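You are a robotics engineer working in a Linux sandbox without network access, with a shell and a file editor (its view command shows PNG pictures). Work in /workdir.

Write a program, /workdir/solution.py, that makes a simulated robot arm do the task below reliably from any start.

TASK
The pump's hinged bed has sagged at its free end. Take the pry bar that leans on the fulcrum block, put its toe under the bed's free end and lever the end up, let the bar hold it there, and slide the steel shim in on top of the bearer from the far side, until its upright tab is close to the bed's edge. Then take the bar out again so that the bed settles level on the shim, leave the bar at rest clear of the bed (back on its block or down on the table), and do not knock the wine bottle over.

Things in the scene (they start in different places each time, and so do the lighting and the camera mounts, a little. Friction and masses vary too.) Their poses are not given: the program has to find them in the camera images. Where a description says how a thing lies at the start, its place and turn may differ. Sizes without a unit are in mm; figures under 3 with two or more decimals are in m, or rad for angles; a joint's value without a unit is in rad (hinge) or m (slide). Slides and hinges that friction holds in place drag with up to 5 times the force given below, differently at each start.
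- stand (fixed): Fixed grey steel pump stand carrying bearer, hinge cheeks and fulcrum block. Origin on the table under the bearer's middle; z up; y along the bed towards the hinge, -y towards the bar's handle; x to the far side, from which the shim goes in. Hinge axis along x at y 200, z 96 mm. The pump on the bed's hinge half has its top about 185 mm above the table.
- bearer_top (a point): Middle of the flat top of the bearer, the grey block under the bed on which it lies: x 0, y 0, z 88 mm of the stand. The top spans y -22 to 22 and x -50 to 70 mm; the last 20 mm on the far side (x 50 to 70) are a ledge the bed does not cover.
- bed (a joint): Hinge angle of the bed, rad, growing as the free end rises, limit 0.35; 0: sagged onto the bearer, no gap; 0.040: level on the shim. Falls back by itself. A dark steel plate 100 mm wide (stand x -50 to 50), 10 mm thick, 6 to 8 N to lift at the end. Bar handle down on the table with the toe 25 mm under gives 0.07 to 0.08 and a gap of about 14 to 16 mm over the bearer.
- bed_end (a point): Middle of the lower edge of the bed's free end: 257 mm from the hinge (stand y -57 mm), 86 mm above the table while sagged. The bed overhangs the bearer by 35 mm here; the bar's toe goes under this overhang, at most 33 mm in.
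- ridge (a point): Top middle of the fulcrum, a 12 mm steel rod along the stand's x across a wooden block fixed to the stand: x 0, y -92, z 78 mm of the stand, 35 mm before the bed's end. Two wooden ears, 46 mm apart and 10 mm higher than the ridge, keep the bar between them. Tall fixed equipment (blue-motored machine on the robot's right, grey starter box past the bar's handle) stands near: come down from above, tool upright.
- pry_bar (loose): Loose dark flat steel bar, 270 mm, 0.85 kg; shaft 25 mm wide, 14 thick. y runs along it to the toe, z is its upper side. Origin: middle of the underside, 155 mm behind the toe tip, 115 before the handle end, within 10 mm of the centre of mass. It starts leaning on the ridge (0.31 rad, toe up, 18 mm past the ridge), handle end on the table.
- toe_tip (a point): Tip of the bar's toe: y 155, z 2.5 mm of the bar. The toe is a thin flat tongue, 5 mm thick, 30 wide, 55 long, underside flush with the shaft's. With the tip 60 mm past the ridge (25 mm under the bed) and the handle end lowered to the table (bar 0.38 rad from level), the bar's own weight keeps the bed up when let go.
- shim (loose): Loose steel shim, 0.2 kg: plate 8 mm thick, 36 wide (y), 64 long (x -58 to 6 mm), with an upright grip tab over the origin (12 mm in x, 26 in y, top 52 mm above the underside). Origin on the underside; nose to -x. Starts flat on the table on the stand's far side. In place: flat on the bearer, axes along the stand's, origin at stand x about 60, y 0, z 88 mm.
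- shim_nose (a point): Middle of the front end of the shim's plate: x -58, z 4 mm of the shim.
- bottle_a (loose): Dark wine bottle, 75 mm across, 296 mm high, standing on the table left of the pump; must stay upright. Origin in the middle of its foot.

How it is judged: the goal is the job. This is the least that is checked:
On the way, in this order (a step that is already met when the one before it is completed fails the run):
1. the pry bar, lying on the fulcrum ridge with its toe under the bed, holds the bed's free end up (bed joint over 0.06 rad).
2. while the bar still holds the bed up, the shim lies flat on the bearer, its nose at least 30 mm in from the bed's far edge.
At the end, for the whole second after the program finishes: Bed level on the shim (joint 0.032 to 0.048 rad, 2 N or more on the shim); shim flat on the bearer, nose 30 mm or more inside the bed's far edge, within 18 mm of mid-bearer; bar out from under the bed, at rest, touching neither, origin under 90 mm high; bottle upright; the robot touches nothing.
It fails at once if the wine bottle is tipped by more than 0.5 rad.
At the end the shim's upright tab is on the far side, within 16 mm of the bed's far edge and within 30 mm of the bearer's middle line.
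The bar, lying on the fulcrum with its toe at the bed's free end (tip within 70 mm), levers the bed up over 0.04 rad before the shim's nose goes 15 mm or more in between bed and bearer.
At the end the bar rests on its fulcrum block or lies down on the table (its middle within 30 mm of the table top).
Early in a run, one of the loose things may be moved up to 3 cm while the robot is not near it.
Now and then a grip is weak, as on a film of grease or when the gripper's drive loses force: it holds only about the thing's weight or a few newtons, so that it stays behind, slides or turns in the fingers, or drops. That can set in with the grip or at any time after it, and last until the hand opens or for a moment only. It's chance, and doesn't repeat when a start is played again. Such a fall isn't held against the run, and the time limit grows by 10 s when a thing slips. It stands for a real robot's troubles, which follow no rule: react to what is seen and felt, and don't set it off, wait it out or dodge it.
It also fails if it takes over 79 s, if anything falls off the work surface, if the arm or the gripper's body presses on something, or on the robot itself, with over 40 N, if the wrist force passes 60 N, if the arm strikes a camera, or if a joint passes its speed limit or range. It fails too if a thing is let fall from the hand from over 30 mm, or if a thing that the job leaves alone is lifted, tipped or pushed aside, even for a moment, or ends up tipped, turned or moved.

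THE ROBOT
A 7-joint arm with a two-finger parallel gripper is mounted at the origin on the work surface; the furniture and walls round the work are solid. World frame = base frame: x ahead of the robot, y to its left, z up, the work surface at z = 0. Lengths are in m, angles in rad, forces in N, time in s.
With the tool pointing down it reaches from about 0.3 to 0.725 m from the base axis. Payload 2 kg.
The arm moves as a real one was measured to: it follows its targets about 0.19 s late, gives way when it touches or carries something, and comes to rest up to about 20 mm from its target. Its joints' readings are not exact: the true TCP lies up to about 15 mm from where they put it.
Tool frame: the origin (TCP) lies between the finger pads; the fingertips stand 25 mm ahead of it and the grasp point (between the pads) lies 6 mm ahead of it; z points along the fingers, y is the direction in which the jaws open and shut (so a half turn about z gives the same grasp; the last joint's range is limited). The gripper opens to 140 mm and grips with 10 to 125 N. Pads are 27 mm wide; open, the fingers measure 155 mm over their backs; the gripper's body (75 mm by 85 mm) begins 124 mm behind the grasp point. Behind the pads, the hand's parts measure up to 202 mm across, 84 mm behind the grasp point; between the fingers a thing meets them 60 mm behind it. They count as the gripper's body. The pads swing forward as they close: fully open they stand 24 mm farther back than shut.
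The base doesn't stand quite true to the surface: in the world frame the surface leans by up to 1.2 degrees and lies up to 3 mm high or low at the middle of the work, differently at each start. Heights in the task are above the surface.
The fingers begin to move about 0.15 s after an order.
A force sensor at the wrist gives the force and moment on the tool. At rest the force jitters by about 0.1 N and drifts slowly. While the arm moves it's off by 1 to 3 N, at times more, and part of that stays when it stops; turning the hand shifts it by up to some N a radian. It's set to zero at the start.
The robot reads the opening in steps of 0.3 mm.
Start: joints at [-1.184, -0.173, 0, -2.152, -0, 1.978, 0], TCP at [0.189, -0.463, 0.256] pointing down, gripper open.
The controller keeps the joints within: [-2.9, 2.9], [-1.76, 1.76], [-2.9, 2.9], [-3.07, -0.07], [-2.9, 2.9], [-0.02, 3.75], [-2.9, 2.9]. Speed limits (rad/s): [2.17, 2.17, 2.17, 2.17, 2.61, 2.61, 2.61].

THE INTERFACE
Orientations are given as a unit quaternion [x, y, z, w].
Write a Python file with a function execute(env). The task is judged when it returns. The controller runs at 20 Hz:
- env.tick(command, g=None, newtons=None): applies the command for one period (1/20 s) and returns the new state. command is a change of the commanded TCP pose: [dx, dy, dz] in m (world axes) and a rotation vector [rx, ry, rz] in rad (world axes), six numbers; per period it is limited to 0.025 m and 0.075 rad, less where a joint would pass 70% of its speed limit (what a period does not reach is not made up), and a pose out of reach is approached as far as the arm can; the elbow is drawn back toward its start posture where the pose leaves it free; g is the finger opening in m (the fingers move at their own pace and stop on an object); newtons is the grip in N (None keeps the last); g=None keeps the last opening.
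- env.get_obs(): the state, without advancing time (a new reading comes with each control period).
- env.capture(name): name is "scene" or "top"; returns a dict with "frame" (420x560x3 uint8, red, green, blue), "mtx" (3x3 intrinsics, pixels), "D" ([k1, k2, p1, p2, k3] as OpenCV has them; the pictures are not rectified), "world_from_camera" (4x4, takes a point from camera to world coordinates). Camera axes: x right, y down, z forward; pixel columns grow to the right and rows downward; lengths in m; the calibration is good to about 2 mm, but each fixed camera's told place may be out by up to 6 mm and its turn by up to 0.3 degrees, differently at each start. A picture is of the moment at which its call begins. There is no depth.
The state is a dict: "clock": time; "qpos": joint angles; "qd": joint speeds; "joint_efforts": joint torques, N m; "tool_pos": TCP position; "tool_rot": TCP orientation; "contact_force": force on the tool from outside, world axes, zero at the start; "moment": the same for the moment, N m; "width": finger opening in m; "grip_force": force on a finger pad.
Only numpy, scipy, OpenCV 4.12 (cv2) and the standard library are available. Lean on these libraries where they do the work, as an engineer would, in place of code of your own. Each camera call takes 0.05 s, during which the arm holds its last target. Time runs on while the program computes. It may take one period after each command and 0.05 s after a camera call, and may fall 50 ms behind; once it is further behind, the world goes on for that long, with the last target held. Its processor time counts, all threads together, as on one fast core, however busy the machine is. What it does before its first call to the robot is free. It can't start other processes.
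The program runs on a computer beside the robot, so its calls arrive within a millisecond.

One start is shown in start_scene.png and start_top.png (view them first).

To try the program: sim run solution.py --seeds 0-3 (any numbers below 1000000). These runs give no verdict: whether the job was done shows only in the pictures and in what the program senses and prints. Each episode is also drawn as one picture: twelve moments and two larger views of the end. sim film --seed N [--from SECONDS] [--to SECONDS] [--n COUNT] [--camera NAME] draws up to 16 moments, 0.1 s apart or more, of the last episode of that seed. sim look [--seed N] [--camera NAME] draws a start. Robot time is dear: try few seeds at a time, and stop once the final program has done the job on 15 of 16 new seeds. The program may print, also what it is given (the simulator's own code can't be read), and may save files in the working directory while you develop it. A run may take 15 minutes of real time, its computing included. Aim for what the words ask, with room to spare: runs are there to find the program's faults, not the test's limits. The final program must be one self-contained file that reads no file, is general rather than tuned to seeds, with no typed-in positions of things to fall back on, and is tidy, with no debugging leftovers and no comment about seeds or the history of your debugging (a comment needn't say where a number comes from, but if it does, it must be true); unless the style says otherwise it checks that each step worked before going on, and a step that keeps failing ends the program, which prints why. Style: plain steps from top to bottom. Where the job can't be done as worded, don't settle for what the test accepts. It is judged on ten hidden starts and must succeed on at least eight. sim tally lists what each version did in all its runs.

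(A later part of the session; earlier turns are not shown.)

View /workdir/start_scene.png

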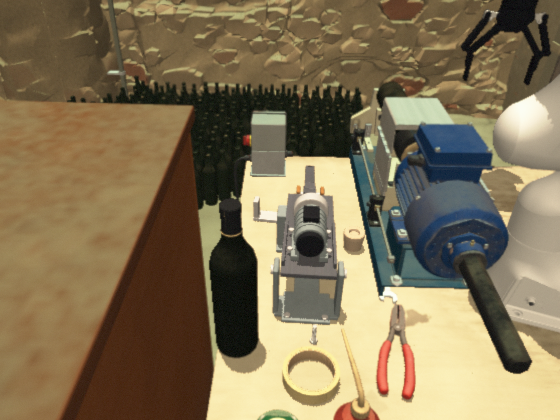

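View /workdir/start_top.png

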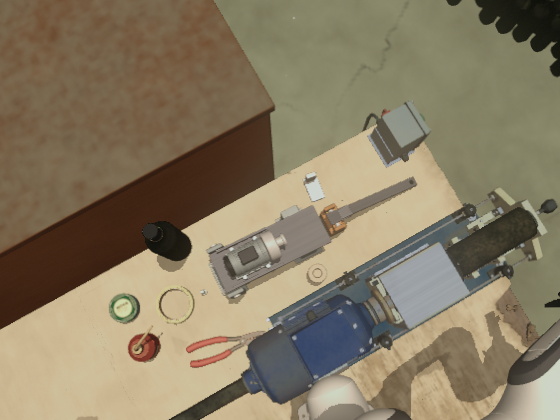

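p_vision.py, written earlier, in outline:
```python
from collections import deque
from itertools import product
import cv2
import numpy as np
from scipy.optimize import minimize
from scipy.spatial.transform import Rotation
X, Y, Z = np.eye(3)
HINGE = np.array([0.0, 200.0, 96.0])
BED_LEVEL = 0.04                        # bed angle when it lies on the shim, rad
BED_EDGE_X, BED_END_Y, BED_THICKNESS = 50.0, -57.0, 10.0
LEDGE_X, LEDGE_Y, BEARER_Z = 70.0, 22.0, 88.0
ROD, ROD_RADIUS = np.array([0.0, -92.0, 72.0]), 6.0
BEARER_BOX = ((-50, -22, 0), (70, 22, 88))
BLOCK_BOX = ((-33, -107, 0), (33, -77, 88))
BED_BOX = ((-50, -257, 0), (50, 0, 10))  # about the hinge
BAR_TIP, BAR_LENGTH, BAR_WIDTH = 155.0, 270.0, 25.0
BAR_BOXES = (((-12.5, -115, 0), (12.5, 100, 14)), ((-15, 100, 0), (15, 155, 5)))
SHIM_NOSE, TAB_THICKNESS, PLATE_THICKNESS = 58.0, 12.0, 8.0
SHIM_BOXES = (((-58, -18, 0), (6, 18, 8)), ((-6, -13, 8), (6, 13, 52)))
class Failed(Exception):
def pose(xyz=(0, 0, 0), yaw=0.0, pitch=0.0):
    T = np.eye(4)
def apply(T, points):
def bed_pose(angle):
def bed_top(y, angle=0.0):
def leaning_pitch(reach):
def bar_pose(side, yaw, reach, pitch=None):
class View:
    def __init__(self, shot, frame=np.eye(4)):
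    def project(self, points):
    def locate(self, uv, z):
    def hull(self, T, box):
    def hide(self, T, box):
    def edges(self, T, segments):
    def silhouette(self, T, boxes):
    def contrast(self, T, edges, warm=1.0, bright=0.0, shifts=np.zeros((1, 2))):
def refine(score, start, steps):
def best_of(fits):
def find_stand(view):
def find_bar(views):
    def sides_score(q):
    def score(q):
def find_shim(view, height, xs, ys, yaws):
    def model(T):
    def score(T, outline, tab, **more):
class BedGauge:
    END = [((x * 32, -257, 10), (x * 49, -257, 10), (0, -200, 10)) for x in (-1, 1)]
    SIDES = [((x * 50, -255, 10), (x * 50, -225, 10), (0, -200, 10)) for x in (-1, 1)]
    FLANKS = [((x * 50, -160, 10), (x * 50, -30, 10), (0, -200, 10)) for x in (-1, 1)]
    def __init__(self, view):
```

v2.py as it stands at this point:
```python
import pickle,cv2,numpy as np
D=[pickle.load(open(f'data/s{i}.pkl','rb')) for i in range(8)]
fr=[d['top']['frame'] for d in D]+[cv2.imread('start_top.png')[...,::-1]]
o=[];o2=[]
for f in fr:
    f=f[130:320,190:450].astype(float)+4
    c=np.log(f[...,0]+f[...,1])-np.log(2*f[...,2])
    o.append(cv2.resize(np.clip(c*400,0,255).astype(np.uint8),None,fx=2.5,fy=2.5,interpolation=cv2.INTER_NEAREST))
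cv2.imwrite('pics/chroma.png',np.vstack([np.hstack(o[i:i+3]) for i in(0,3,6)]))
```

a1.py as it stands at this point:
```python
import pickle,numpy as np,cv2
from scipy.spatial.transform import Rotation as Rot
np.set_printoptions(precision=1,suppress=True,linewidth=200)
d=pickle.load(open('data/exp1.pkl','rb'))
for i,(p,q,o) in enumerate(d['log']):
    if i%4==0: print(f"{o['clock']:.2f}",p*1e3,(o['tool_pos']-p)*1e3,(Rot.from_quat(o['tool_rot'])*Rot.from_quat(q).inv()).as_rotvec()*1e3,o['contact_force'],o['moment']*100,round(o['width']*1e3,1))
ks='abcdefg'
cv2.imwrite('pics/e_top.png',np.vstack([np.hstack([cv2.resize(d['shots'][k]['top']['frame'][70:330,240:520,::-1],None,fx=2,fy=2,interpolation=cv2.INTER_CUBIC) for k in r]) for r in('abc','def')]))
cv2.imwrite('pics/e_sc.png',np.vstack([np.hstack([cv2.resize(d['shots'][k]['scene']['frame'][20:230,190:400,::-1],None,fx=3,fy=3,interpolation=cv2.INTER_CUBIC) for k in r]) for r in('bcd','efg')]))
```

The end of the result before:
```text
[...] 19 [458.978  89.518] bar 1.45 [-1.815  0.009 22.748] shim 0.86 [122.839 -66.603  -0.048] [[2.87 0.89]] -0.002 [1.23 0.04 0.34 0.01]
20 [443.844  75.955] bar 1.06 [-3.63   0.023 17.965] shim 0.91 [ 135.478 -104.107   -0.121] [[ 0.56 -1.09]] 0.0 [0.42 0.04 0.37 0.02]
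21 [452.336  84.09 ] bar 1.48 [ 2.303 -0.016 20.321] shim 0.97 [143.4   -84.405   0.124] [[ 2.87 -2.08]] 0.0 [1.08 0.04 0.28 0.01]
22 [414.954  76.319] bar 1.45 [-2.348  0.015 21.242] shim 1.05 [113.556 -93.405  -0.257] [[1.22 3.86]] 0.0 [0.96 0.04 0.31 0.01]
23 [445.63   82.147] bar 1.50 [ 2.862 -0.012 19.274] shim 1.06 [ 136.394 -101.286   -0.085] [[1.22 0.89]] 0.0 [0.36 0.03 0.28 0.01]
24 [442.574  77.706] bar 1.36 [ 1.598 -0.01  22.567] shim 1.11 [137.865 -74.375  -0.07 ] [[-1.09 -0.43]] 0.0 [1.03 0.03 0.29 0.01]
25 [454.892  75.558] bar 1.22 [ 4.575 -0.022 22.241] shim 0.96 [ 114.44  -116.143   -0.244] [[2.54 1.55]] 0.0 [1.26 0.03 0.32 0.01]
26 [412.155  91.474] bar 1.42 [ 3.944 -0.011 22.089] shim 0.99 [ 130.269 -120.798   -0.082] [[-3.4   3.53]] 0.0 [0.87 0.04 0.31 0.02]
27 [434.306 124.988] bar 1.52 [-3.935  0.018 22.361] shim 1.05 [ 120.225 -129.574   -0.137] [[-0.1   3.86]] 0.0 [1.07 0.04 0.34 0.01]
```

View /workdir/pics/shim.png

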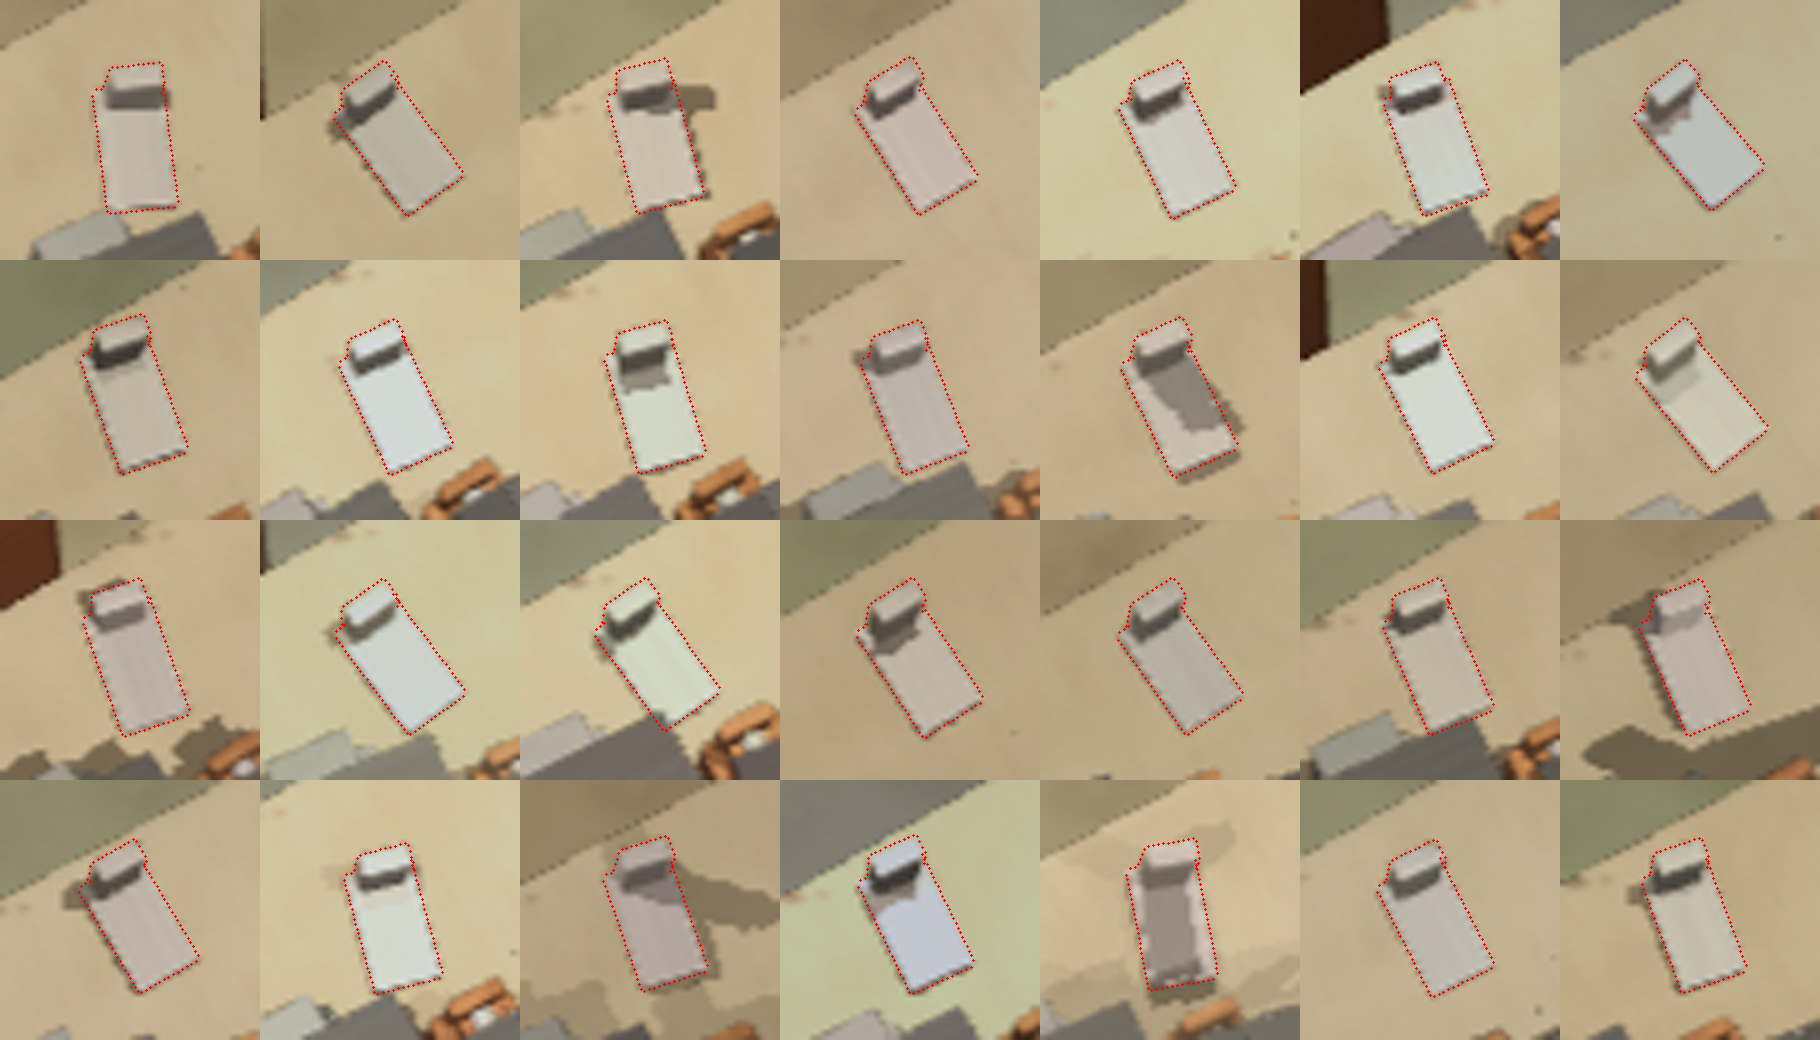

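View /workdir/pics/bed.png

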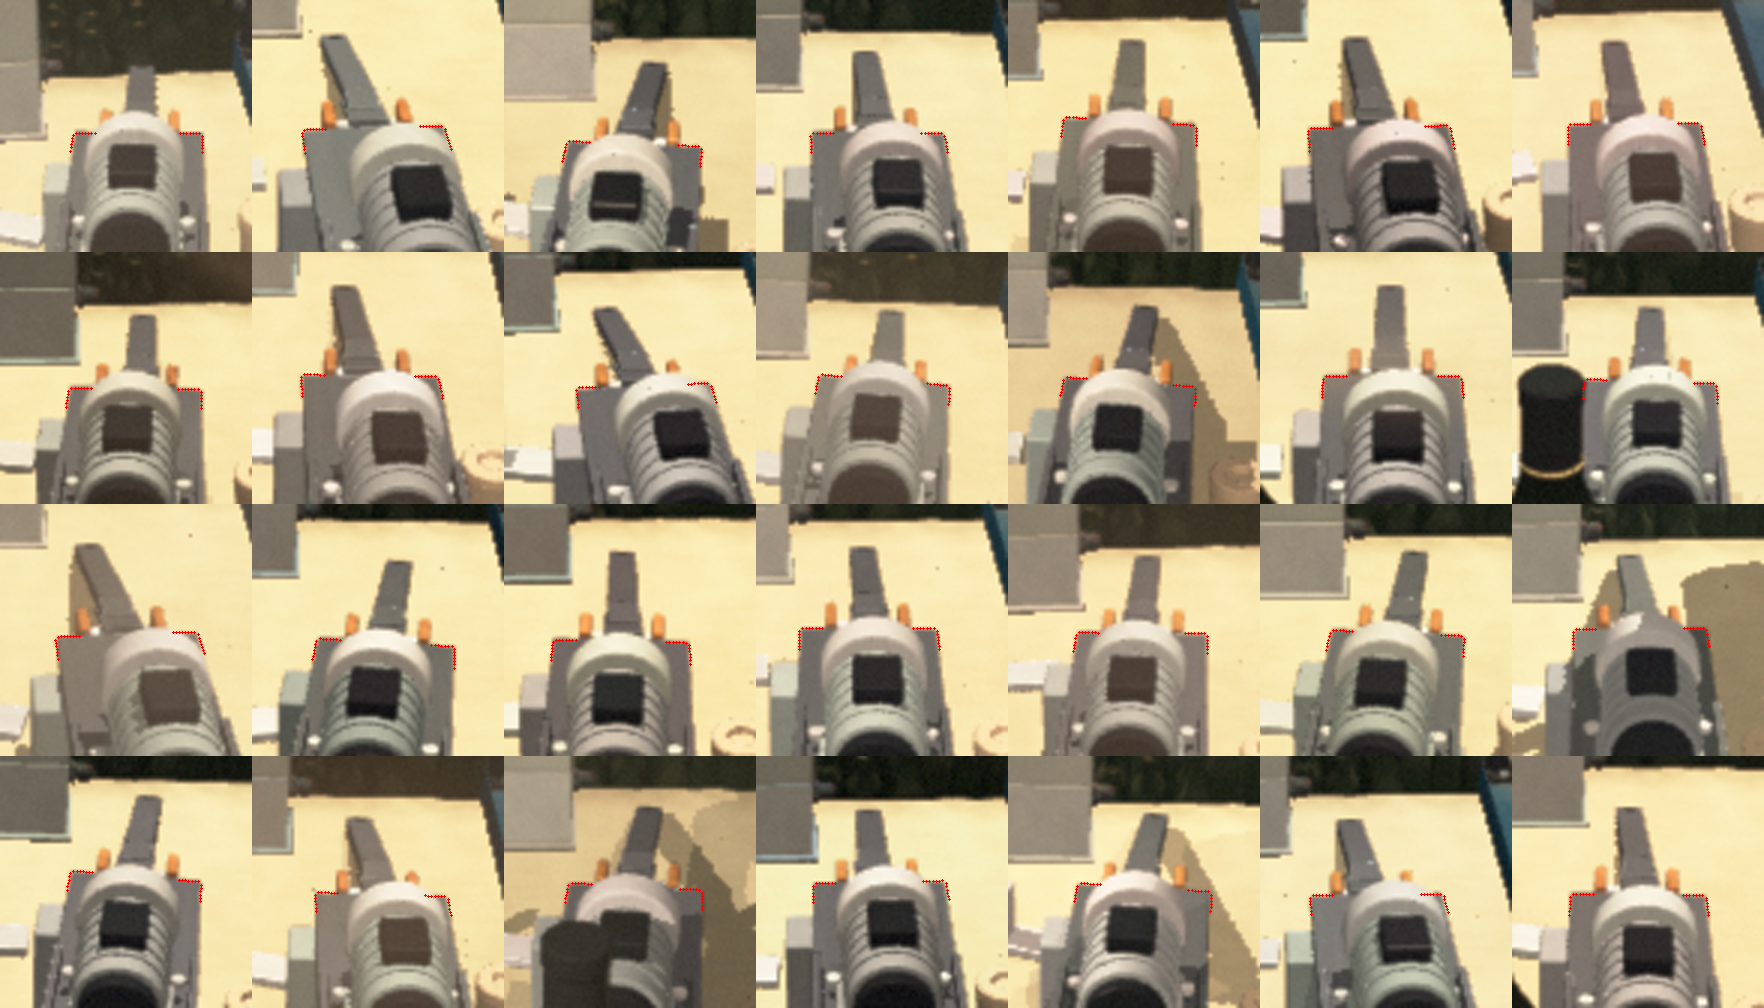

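```bash
cd /workdir; cat > tv2.py <<'E'
from p_vision import *
import pickle
np.set_printoptions(precision=2,suppress=True,linewidth=200)
def rect(v,T,xr,yr,z,res=.25):
    xs,ys=np.meshgrid(np.arange(xr[1],xr[0],-res),np.arange(yr[1],yr[0],-res),indexing='ij')
    uv=v.project(apply(T,np.stack([xs,ys,xs*0+z],-1))).astype(np.float32)
    return cv2.remap(v.rgb,uv,None,cv2.INTER_CUBIC)[...,::-1].astype(float)
def grid(im,xr,yr):
    im=np.clip(im,0,255).astype(np.uint8)
    for k in range(-400,400,10):
        if xr[0]<k<xr[1]: cv2.putText(im,str(k),(0,(xr[1]-k)*4),0,.35,(0,0,255)); im[(xr[1]-k)*4,::6]=(0,0,255)
        if yr[0]<k<yr[1]: cv2.putText(im,str(k),((yr[1]-k)*4,10),0,.35,(0,0,255)); im[::6,(yr[1]-k)*4]=(0,0,255)
    return im
A=B=0
for i in range(28):
    d=pickle.load(open(f'data/s{i}.pkl','rb'));S=find_stand(View(d['top']));b=find_bar([View(d['top'],S)])[1]
    v=View(d['top'],S)
    A=A+rect(v,np.eye(4),(-70,80),(-130,220),88)/28;B=B+rect(v,bar_pose(*b),(-30,30),(-150,200),5)/28
    if i in(15,): C=rect(v,np.eye(4),(-70,80),(-130,220),88)
cv2.imwrite('pics/avg.png',np.vstack([grid(A,(-70,80),(-130,220)),grid(B,(-30,30),(-150,200)),grid(C,(-70,80),(-130,220))]))
print(v.camera[:3,3])
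E
python3 tv2.py
```

View /workdir/pics/avg.png

```text
[-175.21   96.05 1412.4 ]
```

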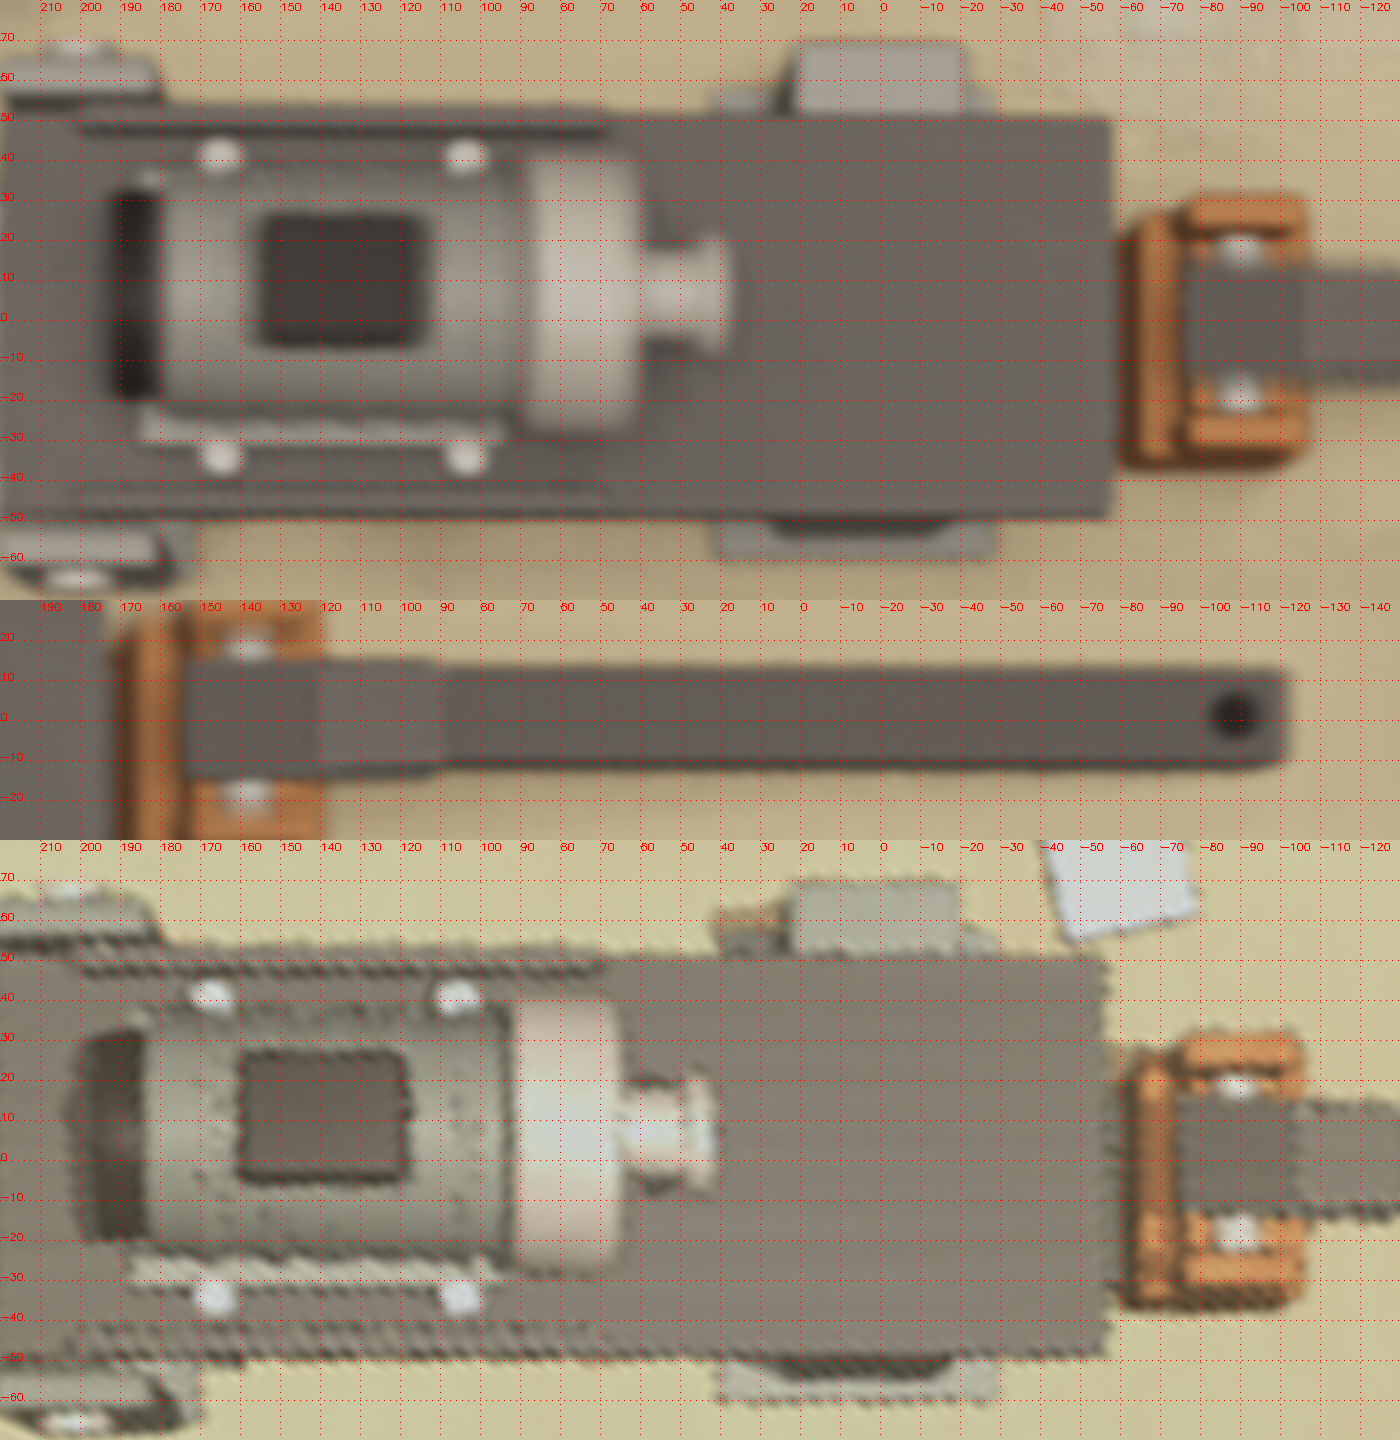

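```bash
cd /workdir; cat > p_motion.py <<'E'


# ---------------------------------------------------------------- arm

PERIOD, LAG_TICKS = 0.05, 4
# The hand frame lies between the shut fingertips: x across the jaws, z towards the wrist.
HAND_IN_TOOL = np.array([[0, -1, 0, 0], [-1, 0, 0, 0], [0, 0, -1, 25], [0, 0, 0, 1]], float)
TIP_HALF_X, TIP_HALF_Y = 7.5, 13.5
FORCE_LIMIT = 30.0                      # N


def difference(a, b):
    """Shift and rotation vector that take pose b to pose a."""
    turn = Rotation.from_matrix(a[:3, :3] @ b[:3, :3].T).as_rotvec()
    return np.concatenate([a[:3, 3] - b[:3, 3], turn])


def displaced(T, change):
    out = T.copy()
    out[:3, 3] += change[:3]
    out[:3, :3] = Rotation.from_rotvec(change[3:]).as_matrix() @ T[:3, :3]
    return out


class Arm:
    """Leads the hand along paths in `frame`, making up for its sag and joint friction."""

    def __init__(self, env, frame):
        self.env, self.frame = env, frame.copy()
        self.state = env.get_obs()
        self.command = self.measured()
        self.goals = deque([self.command] * LAG_TICKS, LAG_TICKS)
        self.bias = np.zeros(6)
        self.opening = self.newtons = None

    def measured(self):
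        T = pose(1000 * np.asarray(self.state["tool_pos"]))
        T[:3, :3] = Rotation.from_quat(self.state["tool_rot"]).as_matrix()
        return T @ HAND_IN_TOOL

    @property
    def hand(self):
        return np.linalg.inv(self.frame) @ self.measured()

    @property
    def goal(self):
        return np.linalg.inv(self.frame) @ self.goals[-1]

    @property
    def force(self):
        return self.frame[:3, :3].T @ self.state["contact_force"]

    @property
    def width(self):
        return 1000 * self.state["width"]

    def step(self, goal):
        """One control period; the error against the goal of one lag ago is integrated."""
        error = difference(self.goals[0], self.measured())
        clip, most = np.repeat([4.0, 0.02], 3), np.repeat([22.0, 0.08], 3)
        self.bias = np.clip(self.bias + 0.14 * np.clip(error, -clip, clip), -most, most)
        self.goals.append(self.frame @ goal)
        command = displaced(self.goals[-1], self.bias)
        to_tool = np.linalg.inv(HAND_IN_TOOL)
        change = difference(command @ to_tool, self.command @ to_tool)
        change[:3] /= 1000
        self.command = command
        self.state = self.env.tick(change, self.opening, self.newtons)

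    def follow(self, path, seconds, stop=None, eased=True):
        """Follow path(0..1). Returns False, and halts there, if stop() came true on the way."""
        ticks = max(1, round(seconds / PERIOD))
        biases = deque([self.bias], LAG_TICKS)
        for u in np.arange(1, ticks + 1) / ticks:
            self.step(path(u * u * (3 - 2 * u) if eased else u))
            biases.append(self.bias)
            overload = np.linalg.norm(self.force) > FORCE_LIMIT
            if overload or (stop and stop()):
                self.goals.extend([self.measured()] * LAG_TICKS)
                self.bias = biases[0]
                self.step(self.goal)
                if overload and not stop:
                    raise Failed("the hand ran into something")
                return False
        return True

    def move(self, target, speed=250.0, stop=None):
        """Straight move at a mean speed in mm/s."""
        start = self.goal
        change = difference(target, start)
        distance = np.linalg.norm(change[:3])
        seconds = max(distance / speed, np.sqrt(distance / 250), np.linalg.norm(change[3:]) / 0.6)
        return self.follow(lambda u: displaced(start, u * change), seconds, stop)

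    def wait(self, seconds, stop=None):
        goal = self.goal
        return self.follow(lambda u: goal, seconds, stop)

    def settle(self, tolerance=1.5, seconds=1.2):
        """Wait until the hand has come to its goal."""
        self.wait(0.25)
        for _ in range(round(seconds / PERIOD)):
            error = difference(self.goal, self.hand)
            if np.linalg.norm(error[:3]) < tolerance and np.linalg.norm(error[3:]) < 0.012:
                break
            self.wait(PERIOD)

    def touch(self, direction, travel, speed=25.0, newtons=4.0):
        """Feel along a direction; returns where the hand met something, or None."""
        start, free = self.goal, self.force

        def met():
            return (free - self.force) @ direction > newtons

        missed = (self.follow(lambda u: pose(u * travel * direction) @ start, travel / speed, met, False)
                  and self.wait(0.3, met))
        return None if missed else self.hand[:3, 3]

    def jaws(self, opening, newtons=None):
        """Order an opening; the fingers move while the arm goes on."""
        self.opening, self.newtons = opening / 1000, newtons

    def grip(self, thickness, newtons):
        """Close on a thing; True if it is between the pads and firmly held."""
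        self.jaws(0, newtons)
        self.wait(0.7)
        return abs(self.width - thickness) < 4 and self.state["grip_force"] > 0.5 * newtons

    def release(self, opening):
        self.jaws(opening)
        self.wait(0.45)

    def rise(self, height):
        """Go straight up to a height, turning the hand upright."""
        goal = self.goal
        yaw = np.arctan2(goal[1, 0], goal[0, 0])
        self.move(pose((goal[0, 3], goal[1, 3], max(height, goal[2, 3])), yaw))


# ---------------------------------------------------------------- steps

TRIES = 4
TRAVEL_Z = 335.0                        # over the machine between start and stand
CLEAR_Z = 160.0                         # over the raised bed and the shim on the bearer
OVER_LEDGE = pose((85, -5, 175))        # from here the top camera sees the bar's handle
OVER_BAR = pose((0, -215, CLEAR_Z))     # from here it sees toe, bed and shim
BAR_GRIP = np.array([0.0, -5.0, -12.0])  # fingertips in the bar's frame
REACH_IN, REACH_OUT = 64.0, 22.0        # toe tip past the ridge
BED_UP = 0.066                          # bed angle that leaves the shim room, rad
TAB_GRIP_Z = 32.0                       # fingertips over the shim's underside: clears the raised bed
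SHIM_HOME_X = 59.5


def register_hand(arm):
    """Touch bed and ledge with the shut fingers, and shift arm.frame to agree."""
    def correct(axis, direction, travel, expected):
        arm.settle(3)
        found = arm.touch(direction, travel, 30)
        if found is None:
            raise Failed("the stand was not felt where it was seen")
        arm.frame = arm.frame @ pose(axis * (found @ axis - expected))

    arm.jaws(0, 40)
    arm.rise(TRAVEL_Z)
    arm.move(pose((15, -24, TRAVEL_Z)), 300)
    arm.move(pose((15, -24, bed_top(-24) + 26)))
    correct(Z, -Z, 55, bed_top(-24 + TIP_HALF_Y))

    beside, low = LEDGE_X + TIP_HALF_X, BEARER_Z - 9
    arm.rise(bed_top(0) + 14)
    arm.move(pose((beside + 26, 0, bed_top(0) + 14)))
    arm.move(pose((beside + 26, 0, low)))
    correct(X, -X, 55, beside)

    before = -LEDGE_Y - TIP_HALF_Y
    arm.move(pose((beside + 10, 0, low)))
    arm.move(pose((beside + 10, before - 26, low)))
    arm.move(pose((LEDGE_X - 1, before - 26, low)))
    correct(Y, Y, 55, before)
    arm.move(pose(-10 * Y) @ arm.goal)


def look_at_bar(arm, look):
    """Find the bar from two hand positions, since the arm always hides a part of it."""
    arm.rise(CLEAR_Z)
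    arm.move(OVER_LEDGE)
    arm.wait(0.2)
    handle_view = look("top")
    arm.move(OVER_BAR)
    arm.wait(0.2)
    return find_bar([handle_view, look("top")])


def shift_bar(arm, bar, clear_reach, dip, reach):
    """Grip the bar, tip it to pitch `dip` on the ridge, slide it to `reach` and lay it down."""
    lying = np.append(bar, leaning_pitch(bar[2]))
    grasp = pose(apply(bar_pose(*lying), BAR_GRIP), bar[1])
    arm.jaws(52)
    arm.move(pose(55 * Z) @ grasp)
    arm.move(grasp, 100)
    arm.settle()
    empty = arm.force

    if arm.grip(BAR_WIDTH, 80):
        # The jaws centre and align the bar; along the pads it stays as it lay.
        held_at = apply(np.linalg.inv(bar_pose(*lying)), arm.hand[:3, 3]) * (0, 1, 1)
        in_hand = pose(held_at, pitch=-lying[3])

        def dropped():
            return arm.width < BAR_WIDTH - 6

        def blocked():
            return dropped() or abs((arm.force - empty)[1]) > 12

        def down():
            return dropped() or (arm.force - empty)[2] > 4

        def lead(start, end, seconds, stop):
            return (arm.follow(lambda u: bar_pose(*(start + u * (end - start))) @ in_hand, seconds, stop)
                    and arm.wait(0.3, stop))

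        tipped, slid = np.array([0, 0, clear_reach, dip]), np.array([0, 0, reach, dip])
        if not (lead(lying, tipped, 1.6, blocked) and lead(tipped, slid, 1.2, blocked)):
            print("the bar slipped or caught on something")
            slid = tipped
            if not dropped():
                arm.move(bar_pose(*tipped) @ in_hand, 40, dropped)
        if not dropped():
            lead(slid, np.append(slid[:3], leaning_pitch(slid[2]) + 0.025), 2.2, down)
    else:
        print("no firm grip on the bar")
    arm.release(52)
    arm.rise(CLEAR_Z)
    arm.move(OVER_BAR)
    arm.wait(0.2)


def look_at_shim(look):
    """(x, y, z, yaw) of the shim, on the table or on the bearer."""
    view = look("top")
    for T, box in ((bed_pose(0.07), BED_BOX), (pose(), BEARER_BOX), (pose(), BLOCK_BOX)):
        view.hide(T, box)
    score, q = find_shim(view, 0, np.arange(70, 220, 3), np.arange(-200, 80, 3),
                         np.arange(-1.5, 1.51, 0.15))
    print(score, q)
    return np.array([q[0], q[1], 0, q[2]])


def grip_shim(arm, shim):
    """Take the tab across its thickness; the plate is felt for its height."""
    x, y, z, yaw = shim
    arm.jaws(40)
    arm.move(pose((x, y, CLEAR_Z), yaw))
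    arm.move(pose((x, y, z + 68), yaw))
    arm.settle(3)
    arm.move(pose((x, y, z + PLATE_THICKNESS + 10), yaw), 100)
    arm.wait(0.2)
    plate = arm.touch(-Z, 22)
    print('plate', plate)
    if plate is None:
        return False
    arm.move(pose((x, y, plate[2] - PLATE_THICKNESS + TAB_GRIP_Z), yaw))
    arm.settle()
    return arm.grip(TAB_THICKNESS, 60)


def insert_shim(arm, shim):
    """Carry the gripped shim to the ledge, set its nose down there and slide it home."""
    def dropped():
        return arm.width < TAB_THICKNESS - 5

    x, y = shim[:2]
    start = arm.goal
    nose_on_ledge = BED_EDGE_X + SHIM_NOSE + 5
    clear_x = max(x, SHIM_NOSE + 8 + (LEDGE_X if y > -50 else BED_EDGE_X))
    carry_z = BEARER_Z + TAB_GRIP_Z + 18
    for place in ((clear_x, y, start[2, 3] + 20), (clear_x, y, carry_z),
                  (nose_on_ledge + 4, 0, carry_z), (nose_on_ledge, 0, carry_z - 8)):
        if not arm.move(pose(place), 150, dropped):
            return
    arm.settle()
    print('ledge', arm.touch(-Z, 14, 15, 3), arm.hand[:3, 3])
    slide_z = arm.hand[2, 3] + 1
    arm.move(pose((nose_on_ledge, 0, slide_z)))
    arm.wait(0.25)
    free = arm.force

    def blocked():
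        return dropped() or (arm.force - free)[0] > 10

    if arm.move(pose((SHIM_HOME_X, 0, slide_z)), 35, blocked):
        arm.wait(0.5, blocked)
    print('in', arm.hand[:3, 3], arm.force - free)
    print(arm.touch(-Z, 4, 15, 3))


def do_job(env):
    stand = find_stand(View(env.capture("top")))

    def look(camera):
        return View(env.capture(camera), stand)

    gauge = BedGauge(look("scene"))
    arm = Arm(env, stand)
    register_hand(arm)
    print('offset', (np.linalg.inv(stand) @ arm.frame)[:3, 3], arm.state['clock'])
    score, bar = look_at_bar(arm, look)
    print(score, bar)
    shift_bar(arm, bar, min(bar[2], 26), -0.10, REACH_IN)
    print('bed', gauge.angle(look("scene")), arm.state['clock'])
    shim = look_at_shim(look)
    if grip_shim(arm, shim):
        insert_shim(arm, shim)
    arm.release(32)
    score, bar = look_at_bar(arm, look)
    print(score, bar, arm.state['clock'])
    print('bed', gauge.angle(look("scene")))
    shift_bar(arm, bar, bar[2], 0.06, REACH_OUT)
    print('bed', gauge.angle(look("scene")))
    print(find_bar([look("top")]))


def execute(env):
    try:
        do_job(env)
    except Failed as reason:
        print("stopped:", reason)
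E
cat > p_rec.py <<'E'

_execute=execute
def execute(env):
    import pickle,hashlib,sys
    np.set_printoptions(precision=3,suppress=True)
    log=[];shots=[];key=[]
    class E:
        def get_obs(s): return env.get_obs()
        def tick(s,c,g=None,n=None):
            o=env.tick(c,g,n); a=sys._getframe(1).f_locals['self']
            log.append((a.frame,a.goals[0],a.measured(),a.bias,o)); return o
        def capture(s,n):
            d=env.capture(n); shots.append((n,env.get_obs()['clock'],d)); return d
    try: _execute(E())
    finally:
        k=hashlib.md5(shots[0][2]['world_from_camera'].tobytes()).hexdigest()[:6]
        pickle.dump(dict(log=log,shots=shots),open(f'data/run_{k}.pkl','wb')); print('key',k)
E
cat > mk.sh <<'E'
cat p_vision.py p_motion.py > solution.py; cat solution.py p_rec.py > dev.py
E
cat > lg.py <<'E'
import sys,pickle
from solution import *
np.set_printoptions(precision=1,suppress=True,linewidth=200)
d=pickle.load(open(f'data/run_{sys.argv[1]}.pkl','rb'));t0,t1,k=float(sys.argv[2]),float(sys.argv[3]),int(sys.argv[4])
for F,g,m,b,o in d['log'][::k]:
    if t0<=o['clock']<=t1:
        Fi=np.linalg.inv(F);e=difference(Fi@m,Fi@g);h=Fi@m
        print(f"{o['clock']:.2f}",h[:3,3],f"p{np.arcsin(h[2,1]):.2f}",'e',e[:3],(e[3:]*1e3).round().astype(int),'F',F[:3,:3].T@o['contact_force'],'M',F[:3,:3].T@o['moment']*10,f"w{o['width']*1e3:.1f} g{o['grip_force']:.0f}")
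E
sh mk.sh; sim run dev.py --seeds 0
```

```text
seed 0: ran (55.33 s, 0.92 s of it while the program computed)
  peaks (forces smoothed over 0.04 s; joint_speed as a share of its limit): {'wrist_N': 10.36, 'joint_speed': 0.42}
  printed:
    offset [ 3.231 -6.521  5.761] 13.125
    1.8178997039794922 [ 0.093  0.011 23.234]
    bed 0.09200000000000001 26.3333
    0.9336339831352234 [130.967 -63.294  -0.289]
    plate [129.989 -63.948   7.463]
    ledge [112.332   0.274 119.601] [112.332   0.274 119.601]
    in [ 55.867  -0.293 121.225] [ 2.371 -0.399 -3.393]
    None
    1.372849702835083 [-5.726 -0.004 71.845] 42.9417
    bed 0.09000000000000001
    bed 0.04
    (np.float64(0.5361520648002625), array([ 3.739, -0.006, 14.947]))
    key ce26c7
seed 0 drawn, picture: /workdir/pics/film_30_0.png
1 run
```

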